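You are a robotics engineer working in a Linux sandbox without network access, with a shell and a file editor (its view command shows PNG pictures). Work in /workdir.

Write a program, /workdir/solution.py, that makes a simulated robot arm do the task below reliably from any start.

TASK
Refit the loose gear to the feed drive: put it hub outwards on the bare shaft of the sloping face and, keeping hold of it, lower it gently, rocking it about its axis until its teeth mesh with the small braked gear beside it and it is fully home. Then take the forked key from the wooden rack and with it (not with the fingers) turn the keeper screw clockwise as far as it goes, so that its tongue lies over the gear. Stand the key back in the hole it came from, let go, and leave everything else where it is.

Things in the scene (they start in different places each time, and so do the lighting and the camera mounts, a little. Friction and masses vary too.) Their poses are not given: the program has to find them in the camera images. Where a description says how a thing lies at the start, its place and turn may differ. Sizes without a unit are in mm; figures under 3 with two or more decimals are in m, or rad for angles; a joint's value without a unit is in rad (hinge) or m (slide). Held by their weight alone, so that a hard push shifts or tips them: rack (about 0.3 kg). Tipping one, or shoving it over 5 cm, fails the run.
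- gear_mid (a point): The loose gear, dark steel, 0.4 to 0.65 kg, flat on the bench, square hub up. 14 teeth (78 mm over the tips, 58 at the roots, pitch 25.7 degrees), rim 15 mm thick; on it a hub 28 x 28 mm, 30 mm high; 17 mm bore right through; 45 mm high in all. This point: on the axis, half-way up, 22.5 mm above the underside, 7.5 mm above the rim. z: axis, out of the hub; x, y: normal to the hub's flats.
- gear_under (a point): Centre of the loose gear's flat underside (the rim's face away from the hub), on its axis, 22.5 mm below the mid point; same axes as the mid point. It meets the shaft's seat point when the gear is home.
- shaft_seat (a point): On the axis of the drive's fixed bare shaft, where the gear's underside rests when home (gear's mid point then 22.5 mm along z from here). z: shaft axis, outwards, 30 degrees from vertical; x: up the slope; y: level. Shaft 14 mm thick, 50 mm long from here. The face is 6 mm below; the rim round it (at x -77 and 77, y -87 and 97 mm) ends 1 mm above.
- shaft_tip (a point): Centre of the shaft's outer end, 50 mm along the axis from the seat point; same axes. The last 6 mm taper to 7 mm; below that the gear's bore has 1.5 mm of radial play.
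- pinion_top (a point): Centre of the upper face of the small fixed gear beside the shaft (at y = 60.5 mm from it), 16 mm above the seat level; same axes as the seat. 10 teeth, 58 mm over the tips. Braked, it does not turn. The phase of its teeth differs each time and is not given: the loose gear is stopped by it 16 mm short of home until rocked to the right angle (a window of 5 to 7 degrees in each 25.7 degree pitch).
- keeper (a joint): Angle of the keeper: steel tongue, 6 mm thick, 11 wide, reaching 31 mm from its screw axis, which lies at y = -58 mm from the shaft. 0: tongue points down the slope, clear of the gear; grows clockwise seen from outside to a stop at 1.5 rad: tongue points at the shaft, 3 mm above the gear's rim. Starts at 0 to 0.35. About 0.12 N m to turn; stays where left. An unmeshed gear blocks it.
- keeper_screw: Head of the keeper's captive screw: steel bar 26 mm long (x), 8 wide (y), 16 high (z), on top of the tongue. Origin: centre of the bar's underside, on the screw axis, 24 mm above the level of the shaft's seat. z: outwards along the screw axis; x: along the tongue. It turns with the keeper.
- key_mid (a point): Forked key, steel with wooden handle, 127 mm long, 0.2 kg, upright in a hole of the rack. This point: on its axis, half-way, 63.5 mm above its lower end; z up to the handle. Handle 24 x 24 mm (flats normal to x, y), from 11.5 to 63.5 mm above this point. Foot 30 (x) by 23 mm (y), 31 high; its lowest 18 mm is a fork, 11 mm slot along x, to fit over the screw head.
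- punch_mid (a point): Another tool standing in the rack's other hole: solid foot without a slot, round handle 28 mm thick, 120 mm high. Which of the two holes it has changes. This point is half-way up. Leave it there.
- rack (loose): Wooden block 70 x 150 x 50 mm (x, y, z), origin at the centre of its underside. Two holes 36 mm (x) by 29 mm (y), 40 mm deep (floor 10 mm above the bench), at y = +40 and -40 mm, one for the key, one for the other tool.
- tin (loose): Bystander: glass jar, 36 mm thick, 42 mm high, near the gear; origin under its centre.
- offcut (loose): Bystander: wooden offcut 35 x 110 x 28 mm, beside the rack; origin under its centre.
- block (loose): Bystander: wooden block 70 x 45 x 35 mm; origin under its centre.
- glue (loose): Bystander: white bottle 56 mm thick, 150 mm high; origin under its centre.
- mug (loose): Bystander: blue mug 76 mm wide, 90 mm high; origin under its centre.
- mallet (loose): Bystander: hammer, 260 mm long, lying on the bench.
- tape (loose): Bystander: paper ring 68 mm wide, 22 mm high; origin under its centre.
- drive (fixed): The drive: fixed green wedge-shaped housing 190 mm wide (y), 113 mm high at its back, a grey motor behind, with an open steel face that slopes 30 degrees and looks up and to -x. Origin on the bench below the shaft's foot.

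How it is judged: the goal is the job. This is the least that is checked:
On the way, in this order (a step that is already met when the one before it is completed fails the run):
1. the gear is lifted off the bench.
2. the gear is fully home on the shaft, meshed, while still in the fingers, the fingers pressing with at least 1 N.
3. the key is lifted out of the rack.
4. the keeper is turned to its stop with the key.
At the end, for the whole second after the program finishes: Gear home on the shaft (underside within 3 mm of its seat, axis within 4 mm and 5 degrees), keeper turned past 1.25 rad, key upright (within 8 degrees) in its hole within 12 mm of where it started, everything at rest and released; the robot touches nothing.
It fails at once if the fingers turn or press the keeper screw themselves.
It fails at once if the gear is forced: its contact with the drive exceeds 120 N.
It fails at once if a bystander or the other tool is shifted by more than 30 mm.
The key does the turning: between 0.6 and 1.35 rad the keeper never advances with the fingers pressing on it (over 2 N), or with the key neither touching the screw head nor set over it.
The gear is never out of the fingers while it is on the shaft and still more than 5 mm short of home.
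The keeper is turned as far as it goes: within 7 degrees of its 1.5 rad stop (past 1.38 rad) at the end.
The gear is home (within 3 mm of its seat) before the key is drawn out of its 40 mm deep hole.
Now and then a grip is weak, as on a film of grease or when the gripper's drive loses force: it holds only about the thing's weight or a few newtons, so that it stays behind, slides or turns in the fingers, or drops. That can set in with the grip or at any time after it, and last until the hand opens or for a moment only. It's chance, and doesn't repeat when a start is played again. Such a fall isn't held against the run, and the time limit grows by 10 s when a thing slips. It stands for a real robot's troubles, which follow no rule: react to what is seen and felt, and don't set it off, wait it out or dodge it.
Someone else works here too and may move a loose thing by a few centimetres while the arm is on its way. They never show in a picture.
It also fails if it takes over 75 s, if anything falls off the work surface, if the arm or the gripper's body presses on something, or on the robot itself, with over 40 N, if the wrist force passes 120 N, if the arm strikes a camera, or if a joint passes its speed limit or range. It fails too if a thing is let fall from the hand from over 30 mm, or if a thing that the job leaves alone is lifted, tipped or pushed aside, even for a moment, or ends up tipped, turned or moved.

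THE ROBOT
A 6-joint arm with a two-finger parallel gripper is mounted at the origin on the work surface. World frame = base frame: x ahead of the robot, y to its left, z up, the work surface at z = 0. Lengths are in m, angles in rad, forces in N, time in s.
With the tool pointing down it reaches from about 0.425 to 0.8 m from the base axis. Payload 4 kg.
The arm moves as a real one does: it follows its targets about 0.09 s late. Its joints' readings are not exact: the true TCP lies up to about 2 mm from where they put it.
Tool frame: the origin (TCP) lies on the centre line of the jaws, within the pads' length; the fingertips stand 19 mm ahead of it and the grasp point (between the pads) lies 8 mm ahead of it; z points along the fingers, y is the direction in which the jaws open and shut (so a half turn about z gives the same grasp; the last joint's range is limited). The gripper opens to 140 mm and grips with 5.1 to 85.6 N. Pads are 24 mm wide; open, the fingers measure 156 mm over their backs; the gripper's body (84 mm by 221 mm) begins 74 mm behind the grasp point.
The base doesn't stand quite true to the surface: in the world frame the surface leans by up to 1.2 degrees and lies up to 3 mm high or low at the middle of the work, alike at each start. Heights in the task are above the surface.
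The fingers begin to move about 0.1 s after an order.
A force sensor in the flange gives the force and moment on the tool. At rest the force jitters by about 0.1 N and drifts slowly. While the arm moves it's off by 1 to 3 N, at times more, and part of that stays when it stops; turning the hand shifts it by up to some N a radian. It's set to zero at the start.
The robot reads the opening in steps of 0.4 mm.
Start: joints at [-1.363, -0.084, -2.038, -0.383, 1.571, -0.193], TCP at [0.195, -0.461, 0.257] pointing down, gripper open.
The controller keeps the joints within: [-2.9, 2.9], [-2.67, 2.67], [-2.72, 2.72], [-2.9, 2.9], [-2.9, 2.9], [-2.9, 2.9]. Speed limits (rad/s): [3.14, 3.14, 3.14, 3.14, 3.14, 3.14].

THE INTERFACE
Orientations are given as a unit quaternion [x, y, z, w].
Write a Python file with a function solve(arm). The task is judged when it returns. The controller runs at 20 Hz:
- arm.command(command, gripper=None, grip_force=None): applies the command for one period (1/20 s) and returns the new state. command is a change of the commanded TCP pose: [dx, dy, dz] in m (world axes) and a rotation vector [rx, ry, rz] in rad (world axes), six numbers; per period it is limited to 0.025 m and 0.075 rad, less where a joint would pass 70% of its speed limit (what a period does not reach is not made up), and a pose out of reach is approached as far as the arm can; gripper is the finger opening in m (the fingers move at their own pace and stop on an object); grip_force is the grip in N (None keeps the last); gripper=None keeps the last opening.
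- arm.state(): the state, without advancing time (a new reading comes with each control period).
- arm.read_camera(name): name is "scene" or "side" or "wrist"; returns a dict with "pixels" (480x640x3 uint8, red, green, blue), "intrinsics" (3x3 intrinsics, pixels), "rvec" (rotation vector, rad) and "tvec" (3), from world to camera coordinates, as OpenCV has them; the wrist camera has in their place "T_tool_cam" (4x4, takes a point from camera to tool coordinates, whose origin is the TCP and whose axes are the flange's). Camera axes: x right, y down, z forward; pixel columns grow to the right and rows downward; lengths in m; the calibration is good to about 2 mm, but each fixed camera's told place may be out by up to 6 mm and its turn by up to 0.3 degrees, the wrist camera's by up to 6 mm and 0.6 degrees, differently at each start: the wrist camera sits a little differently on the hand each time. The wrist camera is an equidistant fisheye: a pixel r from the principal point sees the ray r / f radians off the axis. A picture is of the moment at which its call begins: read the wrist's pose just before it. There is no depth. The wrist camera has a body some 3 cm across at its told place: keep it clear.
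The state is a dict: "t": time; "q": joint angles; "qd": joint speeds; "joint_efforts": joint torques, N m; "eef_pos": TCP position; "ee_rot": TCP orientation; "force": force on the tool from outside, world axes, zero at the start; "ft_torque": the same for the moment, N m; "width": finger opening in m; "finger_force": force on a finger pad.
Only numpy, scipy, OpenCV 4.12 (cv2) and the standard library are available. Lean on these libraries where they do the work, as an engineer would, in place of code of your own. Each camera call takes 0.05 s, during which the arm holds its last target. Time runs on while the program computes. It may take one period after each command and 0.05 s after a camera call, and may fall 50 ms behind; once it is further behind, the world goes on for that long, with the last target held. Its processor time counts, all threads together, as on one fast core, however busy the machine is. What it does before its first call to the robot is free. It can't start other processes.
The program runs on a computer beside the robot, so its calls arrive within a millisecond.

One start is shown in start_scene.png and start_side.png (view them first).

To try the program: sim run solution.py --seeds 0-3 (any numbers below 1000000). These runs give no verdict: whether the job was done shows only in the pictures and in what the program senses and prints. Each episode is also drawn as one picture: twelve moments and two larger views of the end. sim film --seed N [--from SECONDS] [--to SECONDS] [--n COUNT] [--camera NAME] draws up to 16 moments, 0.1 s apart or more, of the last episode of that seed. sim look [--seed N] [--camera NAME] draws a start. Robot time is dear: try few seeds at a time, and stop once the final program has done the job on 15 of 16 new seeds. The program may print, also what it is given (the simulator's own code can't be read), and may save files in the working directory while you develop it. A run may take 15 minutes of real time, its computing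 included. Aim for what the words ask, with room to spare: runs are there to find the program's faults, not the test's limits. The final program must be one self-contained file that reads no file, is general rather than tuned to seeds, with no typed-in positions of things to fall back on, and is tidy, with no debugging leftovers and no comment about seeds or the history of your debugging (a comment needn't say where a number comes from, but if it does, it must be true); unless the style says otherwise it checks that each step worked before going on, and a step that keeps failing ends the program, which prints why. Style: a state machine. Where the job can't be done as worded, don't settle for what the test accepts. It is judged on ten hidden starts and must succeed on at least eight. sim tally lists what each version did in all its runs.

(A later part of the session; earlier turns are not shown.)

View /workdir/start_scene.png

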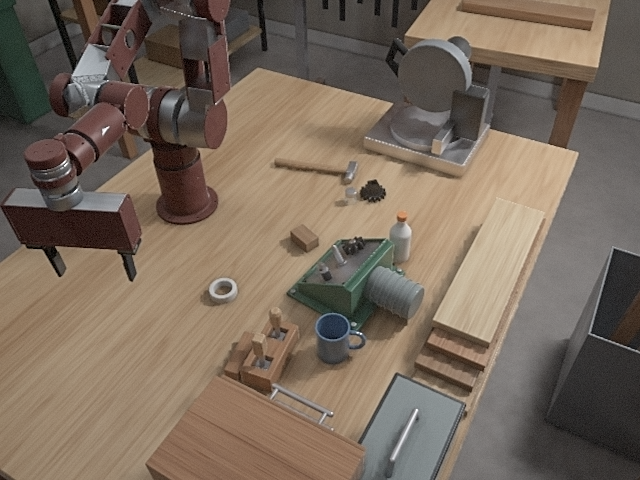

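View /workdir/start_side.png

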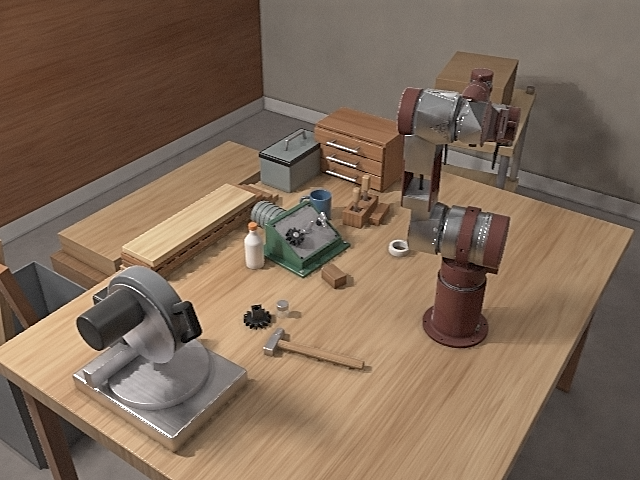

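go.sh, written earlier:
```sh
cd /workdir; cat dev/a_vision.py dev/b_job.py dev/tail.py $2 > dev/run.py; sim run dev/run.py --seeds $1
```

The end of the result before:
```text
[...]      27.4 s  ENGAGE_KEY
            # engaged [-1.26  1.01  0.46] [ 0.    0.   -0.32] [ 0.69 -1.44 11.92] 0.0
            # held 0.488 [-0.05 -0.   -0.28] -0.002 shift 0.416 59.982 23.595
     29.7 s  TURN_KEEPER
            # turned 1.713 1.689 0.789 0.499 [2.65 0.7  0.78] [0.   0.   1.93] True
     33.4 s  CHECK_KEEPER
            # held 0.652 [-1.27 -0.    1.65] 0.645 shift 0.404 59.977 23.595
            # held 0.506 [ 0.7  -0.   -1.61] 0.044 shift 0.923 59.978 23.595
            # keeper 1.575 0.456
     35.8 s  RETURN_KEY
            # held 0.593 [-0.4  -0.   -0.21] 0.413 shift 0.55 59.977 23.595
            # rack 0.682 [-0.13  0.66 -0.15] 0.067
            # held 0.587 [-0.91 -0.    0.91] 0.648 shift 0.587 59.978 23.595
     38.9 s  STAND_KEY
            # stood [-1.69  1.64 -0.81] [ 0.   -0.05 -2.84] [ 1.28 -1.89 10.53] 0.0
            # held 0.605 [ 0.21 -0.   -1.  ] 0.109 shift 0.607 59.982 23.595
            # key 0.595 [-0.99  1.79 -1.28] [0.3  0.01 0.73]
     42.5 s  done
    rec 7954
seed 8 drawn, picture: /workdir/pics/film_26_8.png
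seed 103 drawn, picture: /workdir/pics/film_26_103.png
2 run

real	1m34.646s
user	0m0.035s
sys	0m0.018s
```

```bash
cd /workdir; cat dev/a_vision.py
```

```bash
cd /workdir; sed -n 1,480p dev/b_job.py
```

```bash
cd /workdir; sed -n '481,$p' dev/b_job.py; cat dev/tail.py dev/go.sh; sim tally
```

```text
"""Refit the loose gear to the feed drive, then close its keeper with the forked key.

Things are found by colour in the pictures, then measured by fitting their edges in the wrist
camera, which is itself calibrated on the fingers. Whatever is in the hand is measured in the
same picture as its target. The job is a state machine (class Job); each state checks its result.
"""
from enum import Enum, auto
from itertools import islice, product

import cv2
import numpy as np
from numpy.linalg import inv, norm
from scipy.ndimage import gaussian_filter1d
from scipy.optimize import least_squares
from scipy.spatial.transform import Rotation

cv2.setNumThreads(1)

MM = 1e-3
DEG = np.pi / 180


# ---------------------------------------------------------------- poses (4x4 matrices)

def pose(pos=(0, 0, 0), rotvec=(0, 0, 0)):
    T = np.eye(4)
    T[:3, :3] = cv2.Rodrigues(np.array(rotvec, float))[0]
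    T[:3, 3] = pos
    return T


def shift(x=0.0, y=0.0, z=0.0):
    return pose((x, y, z))


def spin(angle):
    return pose(rotvec=(0, 0, angle))


def pitch(angle):
    return pose(rotvec=(0, angle, 0))


def nudged(T, change):
    return T @ pose(change[:3], change[3:])


def raised(T, height):
    """T moved straight up to the given height, unless it is higher already."""
    return shift(z=max(0.0, height - T[2, 3])) @ T


def turn_of(T):
    return Rotation.from_matrix(T[:3, :3]).as_rotvec()


def yaw_of(T):
    return np.arctan2(T[1, 0], T[0, 0])


def tilt_of(T):
    return np.arccos(np.clip(T[2, 2], -1, 1))


def bearing_of(T):
    return np.arctan2(T[1, 3], T[0, 3])


def wrap(angle, period=2 * np.pi):
    return (angle + period / 2) % period - period / 2


def apply(T, points):
    return points @ T[:3, :3].T + T[:3, 3]


FLIP = pose(rotvec=(np.pi, 0, 0))


# ---------------------------------------------------------------- shapes (outlines in mm)

def rectangle(x0, x1, y0, y1):
    return np.array([(x0, y0), (x1, y0), (x1, y1), (x0, y1)], float)


def centred(x, y):
    return rectangle(-x / 2, x / 2, -y / 2, y / 2)


def circle(radius, x=0.0, y=0.0, n=16):
    angles = np.arange(n) * 2 * np.pi / n
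    return np.column_stack([x + radius * np.cos(angles), y + radius * np.sin(angles)])


def bevelled(half, cut):
    """A square with its corners cut off."""
    a, b = half, half - cut
    return np.array([(a, -b), (a, b), (b, a), (-b, a), (-a, b), (-a, -b), (-b, -a), (b, -a)])


def dotted(outline, per_side):
    ends = zip(outline, np.roll(outline, -1, axis=0))
    return np.vstack([np.linspace(a, b, per_side, endpoint=False) for a, b in ends])


def level(outline, z):
    """The outline at height z, as points in metres."""
    return np.column_stack([outline, np.full(len(outline), z)]) * MM


class Prism:
    """A convex solid between two counter-clockwise outlines.

    edges is "outline" (its silhouette shows), "all" (its creases too) or "none" (it only hides).
    """

    def __init__(self, outline, z0, z1, edges="outline", top=None, at=np.eye(4)):
        self.edges = edges
        self.low = apply(at, level(outline, z0))
        self.high = apply(at, level(outline if top is None else top, z1))
        sides = np.cross(np.roll(self.low, -1, axis=0) - self.low, self.high - self.low)
        self.sides = sides / norm(sides, axis=1, keepdims=True)
        self.axis = at[:3, 2]

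    def planes(self):
        normals = np.vstack([self.sides, self.axis, -self.axis])
        through = np.vstack([self.low, self.high[0], self.low[0]])
        return np.column_stack([normals, -np.sum(normals * through, axis=1)])

    def segments(self):
        """Each edge: its ends, the normals of its two faces, and whether it shows as a crease."""
        if self.edges == "none":
            return
        crease, count = self.edges == "all", len(self.sides)
        for i, side in enumerate(self.sides):
            j = (i + 1) % count
            yield self.high[i], self.high[j], side, self.axis, crease
            yield self.low[i], self.low[j], side, -self.axis, crease
            yield self.low[i], self.high[i], side, self.sides[i - 1], crease and count == 4


def teeth(count, root, tip, root_width, tip_width, height):
    tooth = np.array([(root, -root_width / 2), (tip, -tip_width / 2),
                      (tip, tip_width / 2), (root, root_width / 2)])
    return [Prism(tooth, 0, height, at=spin(2 * np.pi * k / count)) for k in range(count)]


class Model:
    """Points along the edges of some prisms.

    channels weighs the picture's lightness, red-green and green-blue in finding those edges;
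    keep(x, y, z), in mm, picks the points to use.
    """

    def __init__(self, prisms, spacing=4, channels=(1, 0, 0), keep=None):
        self.channels = channels
        planes = [prism.planes() for prism in prisms]
        self.planes = np.vstack(planes)
        self.first_plane = np.cumsum([0] + [len(p) for p in planes[:-1]])
        rows = []
        for prism in prisms:
            for a, b, face1, face2, crease in prism.segments():
                length = norm(b - a)
                n = max(1, round(length / (spacing * MM)))
                rows += [np.r_[a + (b - a) * (k + 0.5) / n, (b - a) / length, face1, face2, crease]
                         for k in range(n)]
        rows = np.reshape(rows, (-1, 13))
        if keep:
            rows = rows[keep(*rows[:, :3].T / MM)]
        self.points, self.tangents, self.face1, self.face2 = np.split(rows[:, :12], 4, axis=1)
        self.crease = rows[:, 12] > 0

    def hides(self, points, eye, margin):
        """Which points (in the model's frame) the model, grown by margin, hides from eye."""
        normals, offsets = self.planes[:, :3], self.planes[:, 3] - margin
        near = np.float32(points @ normals.T + offsets)
        rate = np.float32(normals @ eye + offsets) - near
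        crossing = -near / np.where(rate == 0, 1e-9, rate)
        enter = np.maximum.reduceat(np.where(rate < 0, crossing, 0), self.first_plane, axis=1)
        leave = np.minimum.reduceat(np.where(rate < 0, 1, crossing), self.first_plane, axis=1)
        return np.any(enter < leave, axis=1)

    def showing(self, eye):
        """Indices of the edge points that show from eye."""
        sight = eye - self.points
        front1, front2 = (np.sum(sight * face, axis=1) > 0 for face in (self.face1, self.face2))
        index = np.flatnonzero((front1 ^ front2) | (self.crease & front1))
        return index[~self.hides(self.points[index], eye, -0.2 * MM)]


# The hand, in the tool frame; a finger's y counts outwards from its pad.
FINGER = Model([Prism(rectangle(-11.1, 11.1, -0.1, 3), -32.3, 17.4),
                Prism(rectangle(-12, 12, 3, 12.1), -58, 19, top=rectangle(-11.9, 11.9, 3, 7.55))],
               3, (1, 0.3, 0.3), lambda x, y, z: (z > -54) & ((abs(y - 3) > 0.05) | (z > 18)))
PALM = Model([Prism(rectangle(-42, 25.6, -110, 110), -150, -86.3)],
             6, (1, 1, 0.3), lambda x, y, z: (abs(y) < 75) & (x > 0) & (z > -120))
CARRIAGES = Model([Prism(centred(30, 220), -87, -54, "none")])
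# The room it needs: round the gripper's body, round the camera and along the camera's line of sight.
HAND_ROOM = np.vstack([level(list(product(range(-52, 53, 13), range(-120, 121, 12))), -58),
                       level(dotted(centred(104, 240), 12), -100),
                       *(level(circle(28, 84, -14, 12), z) for z in (-135, -165)),
                       *(level(circle(12, 84 - 0.43 * depth, -7, 4), depth - 163) for depth in range(30, 111, 20))])
GRASP_POINT = shift(z=8 * MM)

# The gear, from the centre of its underside; x is normal to a flat and runs through a tooth.
GEAR_PITCH = 2 * np.pi / 14
GEAR_RIM = teeth(14, 27, 38.7, 8, 3, 15) + [Prism(circle(27.5, n=28), 0, 15)]
GEAR_TEETH = Model(GEAR_RIM + [Prism(circle(18), 15, 45, "none")], 4, (1, 1, 1))
GEAR_HUB = Model([Prism(centred(28, 28), 15, 45, "all")], 3)
GEAR = Model(GEAR_RIM + [Prism(centred(28, 28), 15, 45, "all")], 4, (1, 1, 1))
GEAR_BULK = Model([Prism(circle(39, n=10), 0, 15, "none"), Prism(centred(28, 28), 15, 45, "none")])

# The drive, from the shaft's seat.
SEAT_ON_BENCH = shift(z=77.5 * MM) @ pitch(-30 * DEG)
PINION_AXIS = shift(y=60.5 * MM)
SCREW_AXIS = shift(y=-58 * MM, z=24 * MM)
KEEPER_STOP = np.pi / 2     # the tongue's angle from down the slope when it points at the shaft
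RIM = Model([Prism(bar, -6, 1) for bar in (rectangle(73.3, 80, -90, 100), rectangle(-80, -73.3, -90, 100),
                                           rectangle(-80, 80, -90, -84.3), rectangle(-80, 80, 94.3, 100))]
            + [Prism(circle(29, 0, 60.5, 8), 0, 16, "none"), Prism(circle(15, 0, -58, 8), 0, 40, "none")],
            6, (0.1, 1, 0.3),
            lambda x, y, z: (abs(x) < 77) & (abs(y - 5) < 82) | (abs(x) < 67) & (abs(y - 5) < 92))
FITTINGS = Model([Prism(circle(4.2, x, y, 8), -6, -4.15) for x in (-66.1, 66.1) for y in (-76.3, 86.3)]
                 + [Prism(circle(8.9, 0, 60.5), 16, 18.4), Prism(circle(12.75), -6, 0), Prism(circle(7), 0, 44)])
DRIVE = [RIM, FITTINGS]
PINION = Model(teeth(10, 17.3, 28.7, 7.5, 2.6, 16) + [Prism(circle(17.6, n=20), 0, 16, "none")], 3)
KEEPER = Model([Prism(centred(26, 8), 0, 16, "all"), Prism(rectangle(-31, 0, -5.5, 5.5), -6, 0, "all"),
                Prism(circle(10), -6, 0, "none")], 2)

# The rack from the centre of its underside, the tools from their lower ends.
RACK_HOLES = [shift(y=y * MM, z=10 * MM) for y in (40, -40)]
RACK = Model([Prism(centred(70, 150), 0, 50)], 6, (0.5, 2, 0))
RACK_MOUTHS = Model([Prism(rectangle(-20, 20, y - 16.5, y + 16.5), 49.9, 50) for y in (40, -40)], 4, (1, 1, 0))
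RACK_WALLS = Model([Prism(wall, 0, 48.5, "none") for wall in (
    rectangle(18.5, 35, -75, 75), rectangle(-35, -18.5, -75, 75),
    rectangle(-35, 35, 55, 75), rectangle(-35, 35, -25, 25), rectangle(-35, 35, -75, -55))])
KEY = Model([Prism(bevelled(11.6, 2), 77.3, 126, "all"), Prism(circle(7.1, n=12), 31, 77.3),
             Prism(centred(29, 22.4), 18, 31, "all"),
             Prism(rectangle(-14.5, 14.5, 5.4, 11.2), 0, 18), Prism(rectangle(-14.5, 14.5, -11.2, -5.4), 0, 18)],
            3, (1, 1, 1), lambda x, y, z: (abs(z - 18) > 0.1) | (abs(y) < 5))
SQUARE_HANDLE = Model([Prism(bevelled(11.6, 2), 77.3, 125.5)], 3, (1, 2, 0))
ROUND_HANDLE = Model([Prism(circle(10.5), 70, 86, top=circle(14)), Prism(circle(14), 86, 106),
                      Prism(circle(14), 106, 118, top=circle(11.3))], 3, (1, 2, 0))
TOOL_BULK = Model([Prism(circle(16, n=8), 72, 127, "none"), Prism(circle(6, n=6), 31, 72, "none")])

# Colour templates: (colour, weight, points) in a frame that stands on the bench.
DRIVE_COLOURS = [("green", 1, apply(SEAT_ON_BENCH, level(dotted(rectangle(-78, 78, -88, 98), 6), 0))),
                 ("green", 0.7, level(dotted(rectangle(-80, 75, -100, 110), 5), 8)),
                 ("green", -0.5, level(dotted(rectangle(-105, 115, -128, 138), 5), 0)),
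                 ("green", -1, apply(SEAT_ON_BENCH, level(dotted(rectangle(-64, 64, -74, 84), 4), -6)))]
GEAR_COLOURS = [("dark", 1, np.vstack([level(circle(25, n=12), 10), level(circle(12, n=4), 40)])),
                ("wood", 1, level(circle(50), 10))]
GEAR_ON_DRIVE_COLOURS = [("dark", 1, level(circle(27, n=12), 10)), ("dark", -1, level(circle(48), 10))]
BOTTLE_COLOURS = [("orange", 1, level(circle(7, n=6), 140)), ("orange", -1, level(circle(32, n=8), 140))]
KEY_LYING = [pose((-63.5 * MM, 0, 12 * MM), (0, np.pi / 2, 0)) @ spin(np.pi / 2),
             pose((-63.5 * MM, 0, 15.5 * MM), (0, np.pi / 2 + 0.04, 0))]
KEY_STEEL = np.vstack([level(dotted(rectangle(-44, -36, -8, 8), 2), 20), level([(x, 0) for x in range(-28, 5, 6)], 20)])
KEY_WOOD = level(dotted(rectangle(18, 58, -6, 6), 3), 20)
KEY_SURROUND = level([(x, y) for x in (-50, -22, -10, 2, 25, 50) for y in (-23, 23)] + [(-75, 0), (75, 0)], 10)
KEY_ON_BENCH_COLOURS = [("grey", 1, KEY_STEEL), ("wood", 0.5, KEY_WOOD), ("grey", -1, KEY_SURROUND)]
KEY_ON_DRIVE_COLOURS = [("grey", 0.5, KEY_STEEL), ("wood", 1, KEY_WOOD), ("wood", -0.5, KEY_SURROUND)]
RACK_COLOURS = [("red", 1, level(dotted(centred(56, 134), 5), 50)),
                ("red", 0.3, level(circle(10, n=4), 50)),
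                ("red", -0.6, level(dotted(centred(90, 170), 5), 50)),
                ("red", -0.6, np.vstack([level(circle(6, 0, y, 4), 50) for y in (40, -40)]))]
RACK_FINE_COLOURS = [("red", 1, level(dotted(centred(65, 145), 10), 50)),
                     ("red", -1, level(dotted(centred(75, 155), 10), 50)),
                     ("red", 0.5, np.vstack([level(dotted(centred(43, 36), 4) + (0, y), 50) for y in (40, -40)])),
                     ("red", -0.5, np.vstack([level(dotted(centred(26, 19), 4) + (0, y), 40) for y in (40, -40)]))]


# ---------------------------------------------------------------- pictures

class View:
    """One picture and the camera that took it.

    blockers lists (model, world pose) of things known to stand in the way.
    """

    def __init__(self, shot, camera, blockers=()):
        mixer = np.float32([[1 / 3, 1 / 3, 1 / 3], [1, -1, 0], [0, 1, -1]])
        light, red, yellow = cv2.split(cv2.transform(np.float32(shot["pixels"]), mixer))
        gain = 200 / (light + 25)
        self.image = cv2.merge([light, red * gain, yellow * gain])
        self.K = shot["intrinsics"]
        self.fisheye = "T_tool_cam" in shot
        self.camera = camera
        self.blockers = list(blockers)
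        self.cache = {}

    def project(self, points):
        """Pixels of points given in the camera's frame."""
        if self.fisheye:
            r = np.hypot(points[..., 0], points[..., 1]) + 1e-9
            scale = np.arctan2(r, points[..., 2]) / r
        else:
            scale = 1 / points[..., 2]
        return points[..., :2] * (self.K[0, 0] * scale)[..., None] + self.K[:2, 2]

    def read(self, image, points):
        """Values of image at a 2-D array of world points; 0 outside the picture."""
        return cv2.remap(image, np.float32(self.project(apply(inv(self.camera), points))), None, cv2.INTER_LINEAR)

    def colour(self, name):
        """A picture of how well each pixel has the named colour, from -1 to 1."""
        if name not in self.cache:
            light, red, yellow = cv2.split(cv2.blur(self.image, (3, 3)))
            light0, red0, yellow0 = self.bench_colour()
            warmth = (red + yellow) / (red0 + yellow0)
            redness = (red - red0 - 0.3 * (yellow - yellow0) - 9) / 5
            if name == "green":
                value = np.minimum(-red / 12 - 0.5, yellow / 6 + 0.5)
            elif name == "orange":
                value = np.minimum((red - red0 - 35) / 10, (yellow - 0.9 * yellow0) / 8)
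            elif name == "red":
                value = redness
            elif name == "wood":
                value = np.minimum(np.minimum((warmth - 0.6) / 0.15, -redness), (light / light0 - 0.4) / 0.1)
            else:
                value = np.minimum((0.33 - abs(warmth) * (light + 25) / (light0 + 25)) / 0.08, red / 8 + 1.5)
                if name == "dark":
                    value = np.minimum(value, (0.8 - light / light0) / 0.15)
< truncated lines 323-339 >
...2 + cv2.blur(self.image[..., 0], (5, 5)) / 50) ** 2
            self.cache[channels] = cv2.GaussianBlur(cv2.merge([(xx - yy) / total, 2 * xy / total]), (3, 3), 0.7)
        return self.cache[channels]

    def edges(self, model, T):
        """The model's visible edge points at world pose T, their pixels and their image normals."""
        to_camera = inv(self.camera) @ T
        index = model.showing(inv(to_camera)[:3, 3])
        for blocker, place in self.blockers:
            if blocker is not model:
                back = inv(place)
                points = apply(back @ T, model.points[index])
                index = index[~blocker.hides(points, (back @ self.camera)[:3, 3], 1.0 * MM)]
        points = model.points[index]
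        pixels = self.project(apply(to_camera, points))
        along = self.project(apply(to_camera, points + MM * model.tangents[index])) - pixels
        length = norm(along, axis=1)
        keep = np.all((pixels > 4) & (pixels < np.array(self.image.shape[1::-1]) - 4), axis=1) & (length > 0.2)
        return points[keep], pixels[keep], along[keep, ::-1] * (1, -1) / length[keep, None]

    def agreement(self, models, T, slides=np.zeros((1, 2)), least=20):
        """How well the models' edges lie on the picture's (up to 1), for each slide in pixels.

        If fewer than least edge points show, the missing ones count as disagreeing.
        """
        total, count = np.zeros(len(slides)), 0
        for model in models:
            _, pixels, normals = self.edges(model, T)
            if len(pixels):
                places = np.float32(pixels)[None] + np.float32(slides)[:, None]
                field = cv2.remap(self.edge_field(model.channels), places, None, cv2.INTER_LINEAR)
                doubled = np.column_stack([normals[:, 0] ** 2 - normals[:, 1] ** 2, 2 * normals.prod(axis=1)])
                total += field.reshape(len(slides), -1) @ np.float32(doubled).ravel()
                count += len(pixels)
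        return total / max(count, least)

    def match(self, model, T, reach):
        """Pair the model's edge points with the picture's edges within reach (pixels)."""
        points, pixels, normals = self.edges(model, T)
        if not len(points):
            return points, normals, np.zeros(0), np.zeros(0)
        offsets, step = np.linspace(-reach - 1.5, reach + 1.5, 25, retstep=True)
        across = pixels[:, None] + offsets[:, None] * normals[:, None]
        along = (normals[:, ::-1] * (1, -1))[:, None]
        profile = sum(cv2.remap(self.image, np.float32(across + k * along), None, cv2.INTER_LINEAR)
                      for k in (-1, 0, 1)) / 3
        slope = gaussian_filter1d(profile, max(0.7 / step, 0.7), axis=1, order=1, mode="nearest") / step
        strength = norm(slope * model.channels, axis=2)
        left, mid, right = strength[:, :-2], strength[:, 1:-1], strength[:, 2:]
        merit = ((mid > left) & (mid >= right)) * np.sqrt(mid) * np.exp(-(offsets[1:-1] / reach) ** 2)
        peak = np.arange(len(points)), merit.argmax(axis=1)
        left, mid, right = left[peak], mid[peak], right[peak]
        between = np.clip(0.5 * (left - right) / np.minimum(left - 2 * mid + right, -1e-6), -1, 1)
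        found = np.sum(pixels * normals, axis=1) + offsets[1:-1][peak[1]] + between * step
        return points, normals, found, (merit[peak] > 0) * mid ** 2 / (mid ** 2 + 5 ** 2)

    def misfit(self, matches, to_camera, reach):
        """Weighted distances between matched edges and the model, with outliers played down."""
        points, normals, found, weight = matches
        error = np.sum(self.project(apply(to_camera, points)) * normals, axis=1) - found
        scale = 0.3 * reach
        return weight * np.sign(error) * scale * np.sqrt(np.log1p((error / scale) ** 2))


def scan(views, template, frame, half, cell, yaws=(0.0,), count=1):
    """The best poses of a colour template, slid (by up to half) and turned in frame's xy plane."""
    yaws = np.asarray(yaws)
    pad = int(max(norm(points[:, :2], axis=1).max() for _, _, points in template) / cell) + 2
    nx, ny = (int(h / cell) for h in half)
    xs, ys = (np.arange(-n - pad, n + pad + 1) * cell for n in (nx, ny))
    layers = {}
    scores = np.zeros((len(yaws), 2 * nx + 1, 2 * ny + 1), np.float32)
    for name, weight, points in template:
        for x, y, z in points:
            height = round(z, 2)
            if (name, height) not in layers:
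                grid = apply(frame, np.stack(np.broadcast_arrays(xs[:, None], ys[None], height), axis=-1))
                layers[name, height] = sum(view.read(view.colour(name), grid) for view in views)
            layer = layers[name, height] * np.float32(weight / len(points))
            rows = np.rint((x * np.cos(yaws) - y * np.sin(yaws)) / cell).astype(int) + pad
            cols = np.rint((x * np.sin(yaws) + y * np.cos(yaws)) / cell).astype(int) + pad
            for score, i, j in zip(scores, rows, cols):
                score += layer[i:i + 2 * nx + 1, j:j + 2 * ny + 1]
    poses, apart = [], int(0.04 / cell)
    for _ in range(count):
        k, i, j = np.unravel_index(scores.argmax(), scores.shape)
        poses.append(frame @ shift((i - nx) * cell, (j - ny) * cell) @ spin(yaws[k]))
        scores[:, max(0, i - apart):i + apart, max(0, j - apart):j + apart] = -np.inf
    return poses


def slides_within(radius, across=None):
    """Whole-pixel slides of up to radius, or of up to across along the picture's rows."""
    across = radius if across is None else across
    return np.array(list(product(range(-across, across + 1), range(-radius, radius + 1))))


def ranked(models, guesses, view, radius, across=None, least=20):
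    """The guesses, each slid by up to radius pixels to where its edges agree best; best first, with scores."""
    slides = slides_within(radius, across)
    scores = np.array([view.agreement(models, T, slides, least) for T in guesses])
    for k in np.argsort(-scores.max(axis=1)):
        # Turn the slide in the picture into a shift across the line of sight.
        centre = apply(inv(view.camera) @ guesses[k], models[0].points.mean(axis=0))
        jacobian = (view.project(centre + MM * np.eye(3)) - view.project(centre)).T / MM
        slide = np.linalg.pinv(jacobian) @ slides[scores[k].argmax()]
        yield shift(*view.camera[:3, :3] @ slide) @ guesses[k], scores[k].max()


def snap(models, guesses, view, radius, across=None):
    return next(ranked(models, guesses, view, radius, across))


def best(findings):
    """The (pose, score) pair with the highest score."""
    return max(findings, key=lambda finding: finding[1])


def fit(models, T, views, slack, reaches=(3, 2), axes=None):
    """Refine pose T on the views' edges.

    slack is T's likely error along (mm) and about (degrees) its own axes, or those of the pose axes.
    """
    slack = np.multiply(slack, [MM] * 3 + [DEG] * 3)
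    axes = T if axes is None else axes
    within = inv(axes) @ T
    x = np.zeros(6)
    for reach in reaches:
        pairs = [(view, inv(view.camera), view.match(model, nudged(axes, x * slack) @ within, reach))
                 for view in views for model in models]

        def residuals(x):
            moved = nudged(axes, x * slack) @ within
            return np.concatenate([view.misfit(m, back @ moved, reach) for view, back, m in pairs] + [x])

        x = least_squares(residuals, x, max_nfev=4).x
    return nudged(axes, x * slack) @ within


def track(models, T, view, slack, radius=5):
    """A thing expected within radius pixels of pose T: its pose, and how well that agrees."""
    T = fit(models, snap(models, [T], view, radius)[0], [view], slack)
    return T, view.agreement(models, T)[0]


def best_angle(model, axis, views, angles):
    """The turn of model about the z of axis that agrees best with the views; and how well."""
    scores = [np.mean([view.agreement([model], axis @ spin(a)) for view in views]) for a in angles]
    return angles[np.argmax(scores)], max(scores)


def finger_poses(width):
    return [shift(y=width / 2), spin(np.pi) @ shift(y=width / 2)]


def calibrate(shot, width):
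    """The wrist camera's true pose on the tool, from how it sees the fingers and the palm."""
    told = shot["T_tool_cam"]
    view = View(shot, told)
    parts = [(FINGER, place) for place in finger_poses(width)]
    slides = slides_within(24)
    slide = slides[sum(view.agreement([FINGER], place, slides) for _, place in parts).argmax()]
    slack = np.array([4 * MM] * 3 + [0.4 * DEG] * 3)
    x = np.r_[-slide * norm(told[:3, 3]) / view.K[0, 0], np.zeros(4)] / slack
    for reach, palm_reach in ((7, 0), (4, 12), (3, 5), (2, 2)):
        view.camera = nudged(told, x * slack)
        pairs = [(place, view.match(model, place, reach), reach) for model, place in parts]
        if palm_reach:
            pairs.append((np.eye(4), view.match(PALM, np.eye(4), palm_reach), palm_reach))

        def residuals(x):
            back = inv(nudged(told, x * slack))
            return np.concatenate([view.misfit(m, back @ place, r) for place, m, r in pairs] + [0.5 * x])

        x = least_squares(residuals, x, max_nfev=5).x
    view.camera = nudged(told, x * slack)
    return view.camera, np.mean([view.agreement([FINGER], place) for _, place in parts])


def wrist_view(shot, tool, mount, width):
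    hand = [(FINGER, tool @ place) for place in finger_poses(width)] + [(PALM, tool), (CARRIAGES, tool)]
    return View(shot, tool @ mount, hand)


# ---------------------------------------------------------------- finding the things

def find_drive(view, near):
    """The shaft's seat, given the rough place of the drive on the bench."""
    base, = scan([view], DRIVE_COLOURS, near, (0.02, 0.02), 0.002, np.arange(-8, 9, 2) * DEG)
    seat, _ = snap(DRIVE, [base @ spin(a * DEG) @ SEAT_ON_BENCH for a in (-2, -1, 0, 1, 2)], view, 6)
    seat = fit(DRIVE, seat, [view], (4, 4, 4, 0.5, 0.5, 2), (4, 2))
    return seat, view.agreement(DRIVE, seat)[0]


def with_hub(view, gear, slack):
    """The gear's whole pose, and how well it agrees, from a pose that has only its teeth right."""
    gear = fit([GEAR_TEETH], gear, [view], slack)
    angle, _ = best_angle(GEAR_HUB, gear, [view], np.arange(7) * GEAR_PITCH)
    gear = fit([GEAR], gear @ spin(angle), [view], slack, (2,))
    return gear, view.agreement([GEAR], gear, least=150)[0]


def find_flat_gear(view, near, half):
    """The gear lying flat, hub up, within half (m) of near."""
    places = scan([view], GEAR_COLOURS, near, (half, half), 0.003, count=2)
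    guesses = [place @ spin(a) for place in places for a in np.arange(6) * GEAR_PITCH / 6]
    return with_hub(view, snap([GEAR_TEETH], guesses, view, 8)[0], (3, 3, 3, 0.5, 0.5, 3))


def find_tilted_gear(view, place):
    """The gear at place with its hub roughly along place's z, perhaps propped up on one side."""
    guesses = [place @ shift(z=39 * MM * np.sin(tilt)) @ spin(way) @ pitch(tilt) @ spin(phase - way)
               for tilt, ways in ((0, 1), (12 * DEG, 6), (24 * DEG, 12), (36 * DEG, 12))
               for way in np.arange(ways) * 2 * np.pi / ways for phase in np.arange(4) * GEAR_PITCH / 4]
    return best(with_hub(view, T, (4, 4, 10, 6, 6, 3)) for T, _ in islice(ranked([GEAR_TEETH], guesses, view, 12), 4))


def find_rack(view, near, half, yaws):
    """The rack within half (m) of near."""
    rack, = scan([view], RACK_COLOURS, near, (half, half), 0.003, yaws)
    rack, = scan([view], RACK_FINE_COLOURS, rack, (0.012, 0.012), 0.001, np.arange(-9, 10) * DEG)
    others = list(view.blockers)
    view.blockers += [(TOOL_BULK, rack @ hole) for hole in RACK_HOLES]
    models = [RACK, RACK_MOUTHS]
    rack, _ = snap(models, [rack @ spin(a * DEG) for a in (-2, -1, 0, 1, 2)], view, 4)
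    rack = fit(models, rack, [view], (1.5, 1.5, 2, 0.3, 0.3, 1), (2, 2))
    score = view.agreement(models, rack)[0]
    view.blockers = others
    return rack, score


def find_held(model, view, tool, grip):
    """The pose in the hand of a thing that was last held with grip, and how well that agrees.

    Flat pads let a thing slide along the tool's x and z and turn about its y, and nothing else.
    """
    least = 0.9 * len(view.edges(model, tool @ grip)[0])

    def refined(guess, slack):
        T = fit([model], guess, [view], (slack, 0.3, slack, 0.2, 0.7 * slack, 0.2), axes=tool)
        return inv(tool) @ T, view.agreement([model], T, least=least)[0]

    kept = refined(snap([model], [tool @ grip], view, 2, across=1)[0], 2)
    if kept[1] > 0.48:
        return kept
    guesses = [tool @ shift(z=slide * MM) @ pitch(angle * DEG) @ grip
               for slide in (0, 10, 20, 30) for angle in np.arange(-36, 37, 3)]
    slipped = best(refined(T, 5) for T, _ in islice(ranked([model], guesses, view, 12, 1, least), 3))
    return slipped if slipped[1] > kept[1] + 0.04 else kept


def seen_shift(model, before, after, eye):
    """How far (m) a model has moved across the line of sight from eye, where a camera is keenest."""
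    start, end = apply(before, model.points), apply(after, model.points)
    sight = (start - eye) / norm(start - eye, axis=1, keepdims=True)
    return norm(np.cross(end - start, sight), axis=1).max()


def find_fallen_key(view, ground, half, template):
    """The key lying on any of its sides on the xy plane of ground, within half (m) of its origin."""
    def sides_at(place):
        return [place @ spin(a * DEG) @ lying for a in range(-8, 9, 2) for lying in KEY_LYING]

    places = scan([view], template, ground, (half, half), 0.004, np.arange(0, 360, 8) * DEG, count=2)
    guesses = [T for place in places for T, _ in islice(ranked([KEY], sides_at(place), view, 12, least=80), 2)]
    keys = [fit([KEY], T, [view], (3, 3, 3, 3, 3, 2)) for T in guesses]
    return best((T, view.agreement([KEY], T, least=80)[0]) for T in keys)


def key_evidence(view, rack):
    """Positive if the square handle stands in the rack's first hole, negative if in its second."""
    square, round_ = ([snap([model], [rack @ hole], view, 3)[1] for hole in RACK_HOLES]
                      for model in (SQUARE_HANDLE, ROUND_HANDLE))
    return square[0] + round_[1] - square[1] - round_[0]


def crowding(views, bottle, tool):
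    """How much of the room the hand needs at tool is not seen to be empty; 1 is a likely collision.

    A point is empty if any view sees bare bench through it. One that is not may merely lie in
    front of something in each view, so it counts more if the points below it are not empty either.
    """
    points = apply(tool, HAND_ROOM)
    column = np.stack([points * (1, 1, share) for share in (1, 0.7, 0.4)])
    unseen = np.max([view.read(view.colour("wood"), column) for view in views], axis=0) < 0.2
    thickness = np.interp(points[:, 2], (0.11, 0.135, 0.158, 0.16), (0.034, 0.022, 0.022, 0))
    in_bottle = norm(points[:, :2] - bottle[:2, 3], axis=1) < thickness
    return 0.015 * unseen[0].sum() + 0.08 * unseen.all(axis=0).sum() + 0.5 * in_bottle.sum()
```

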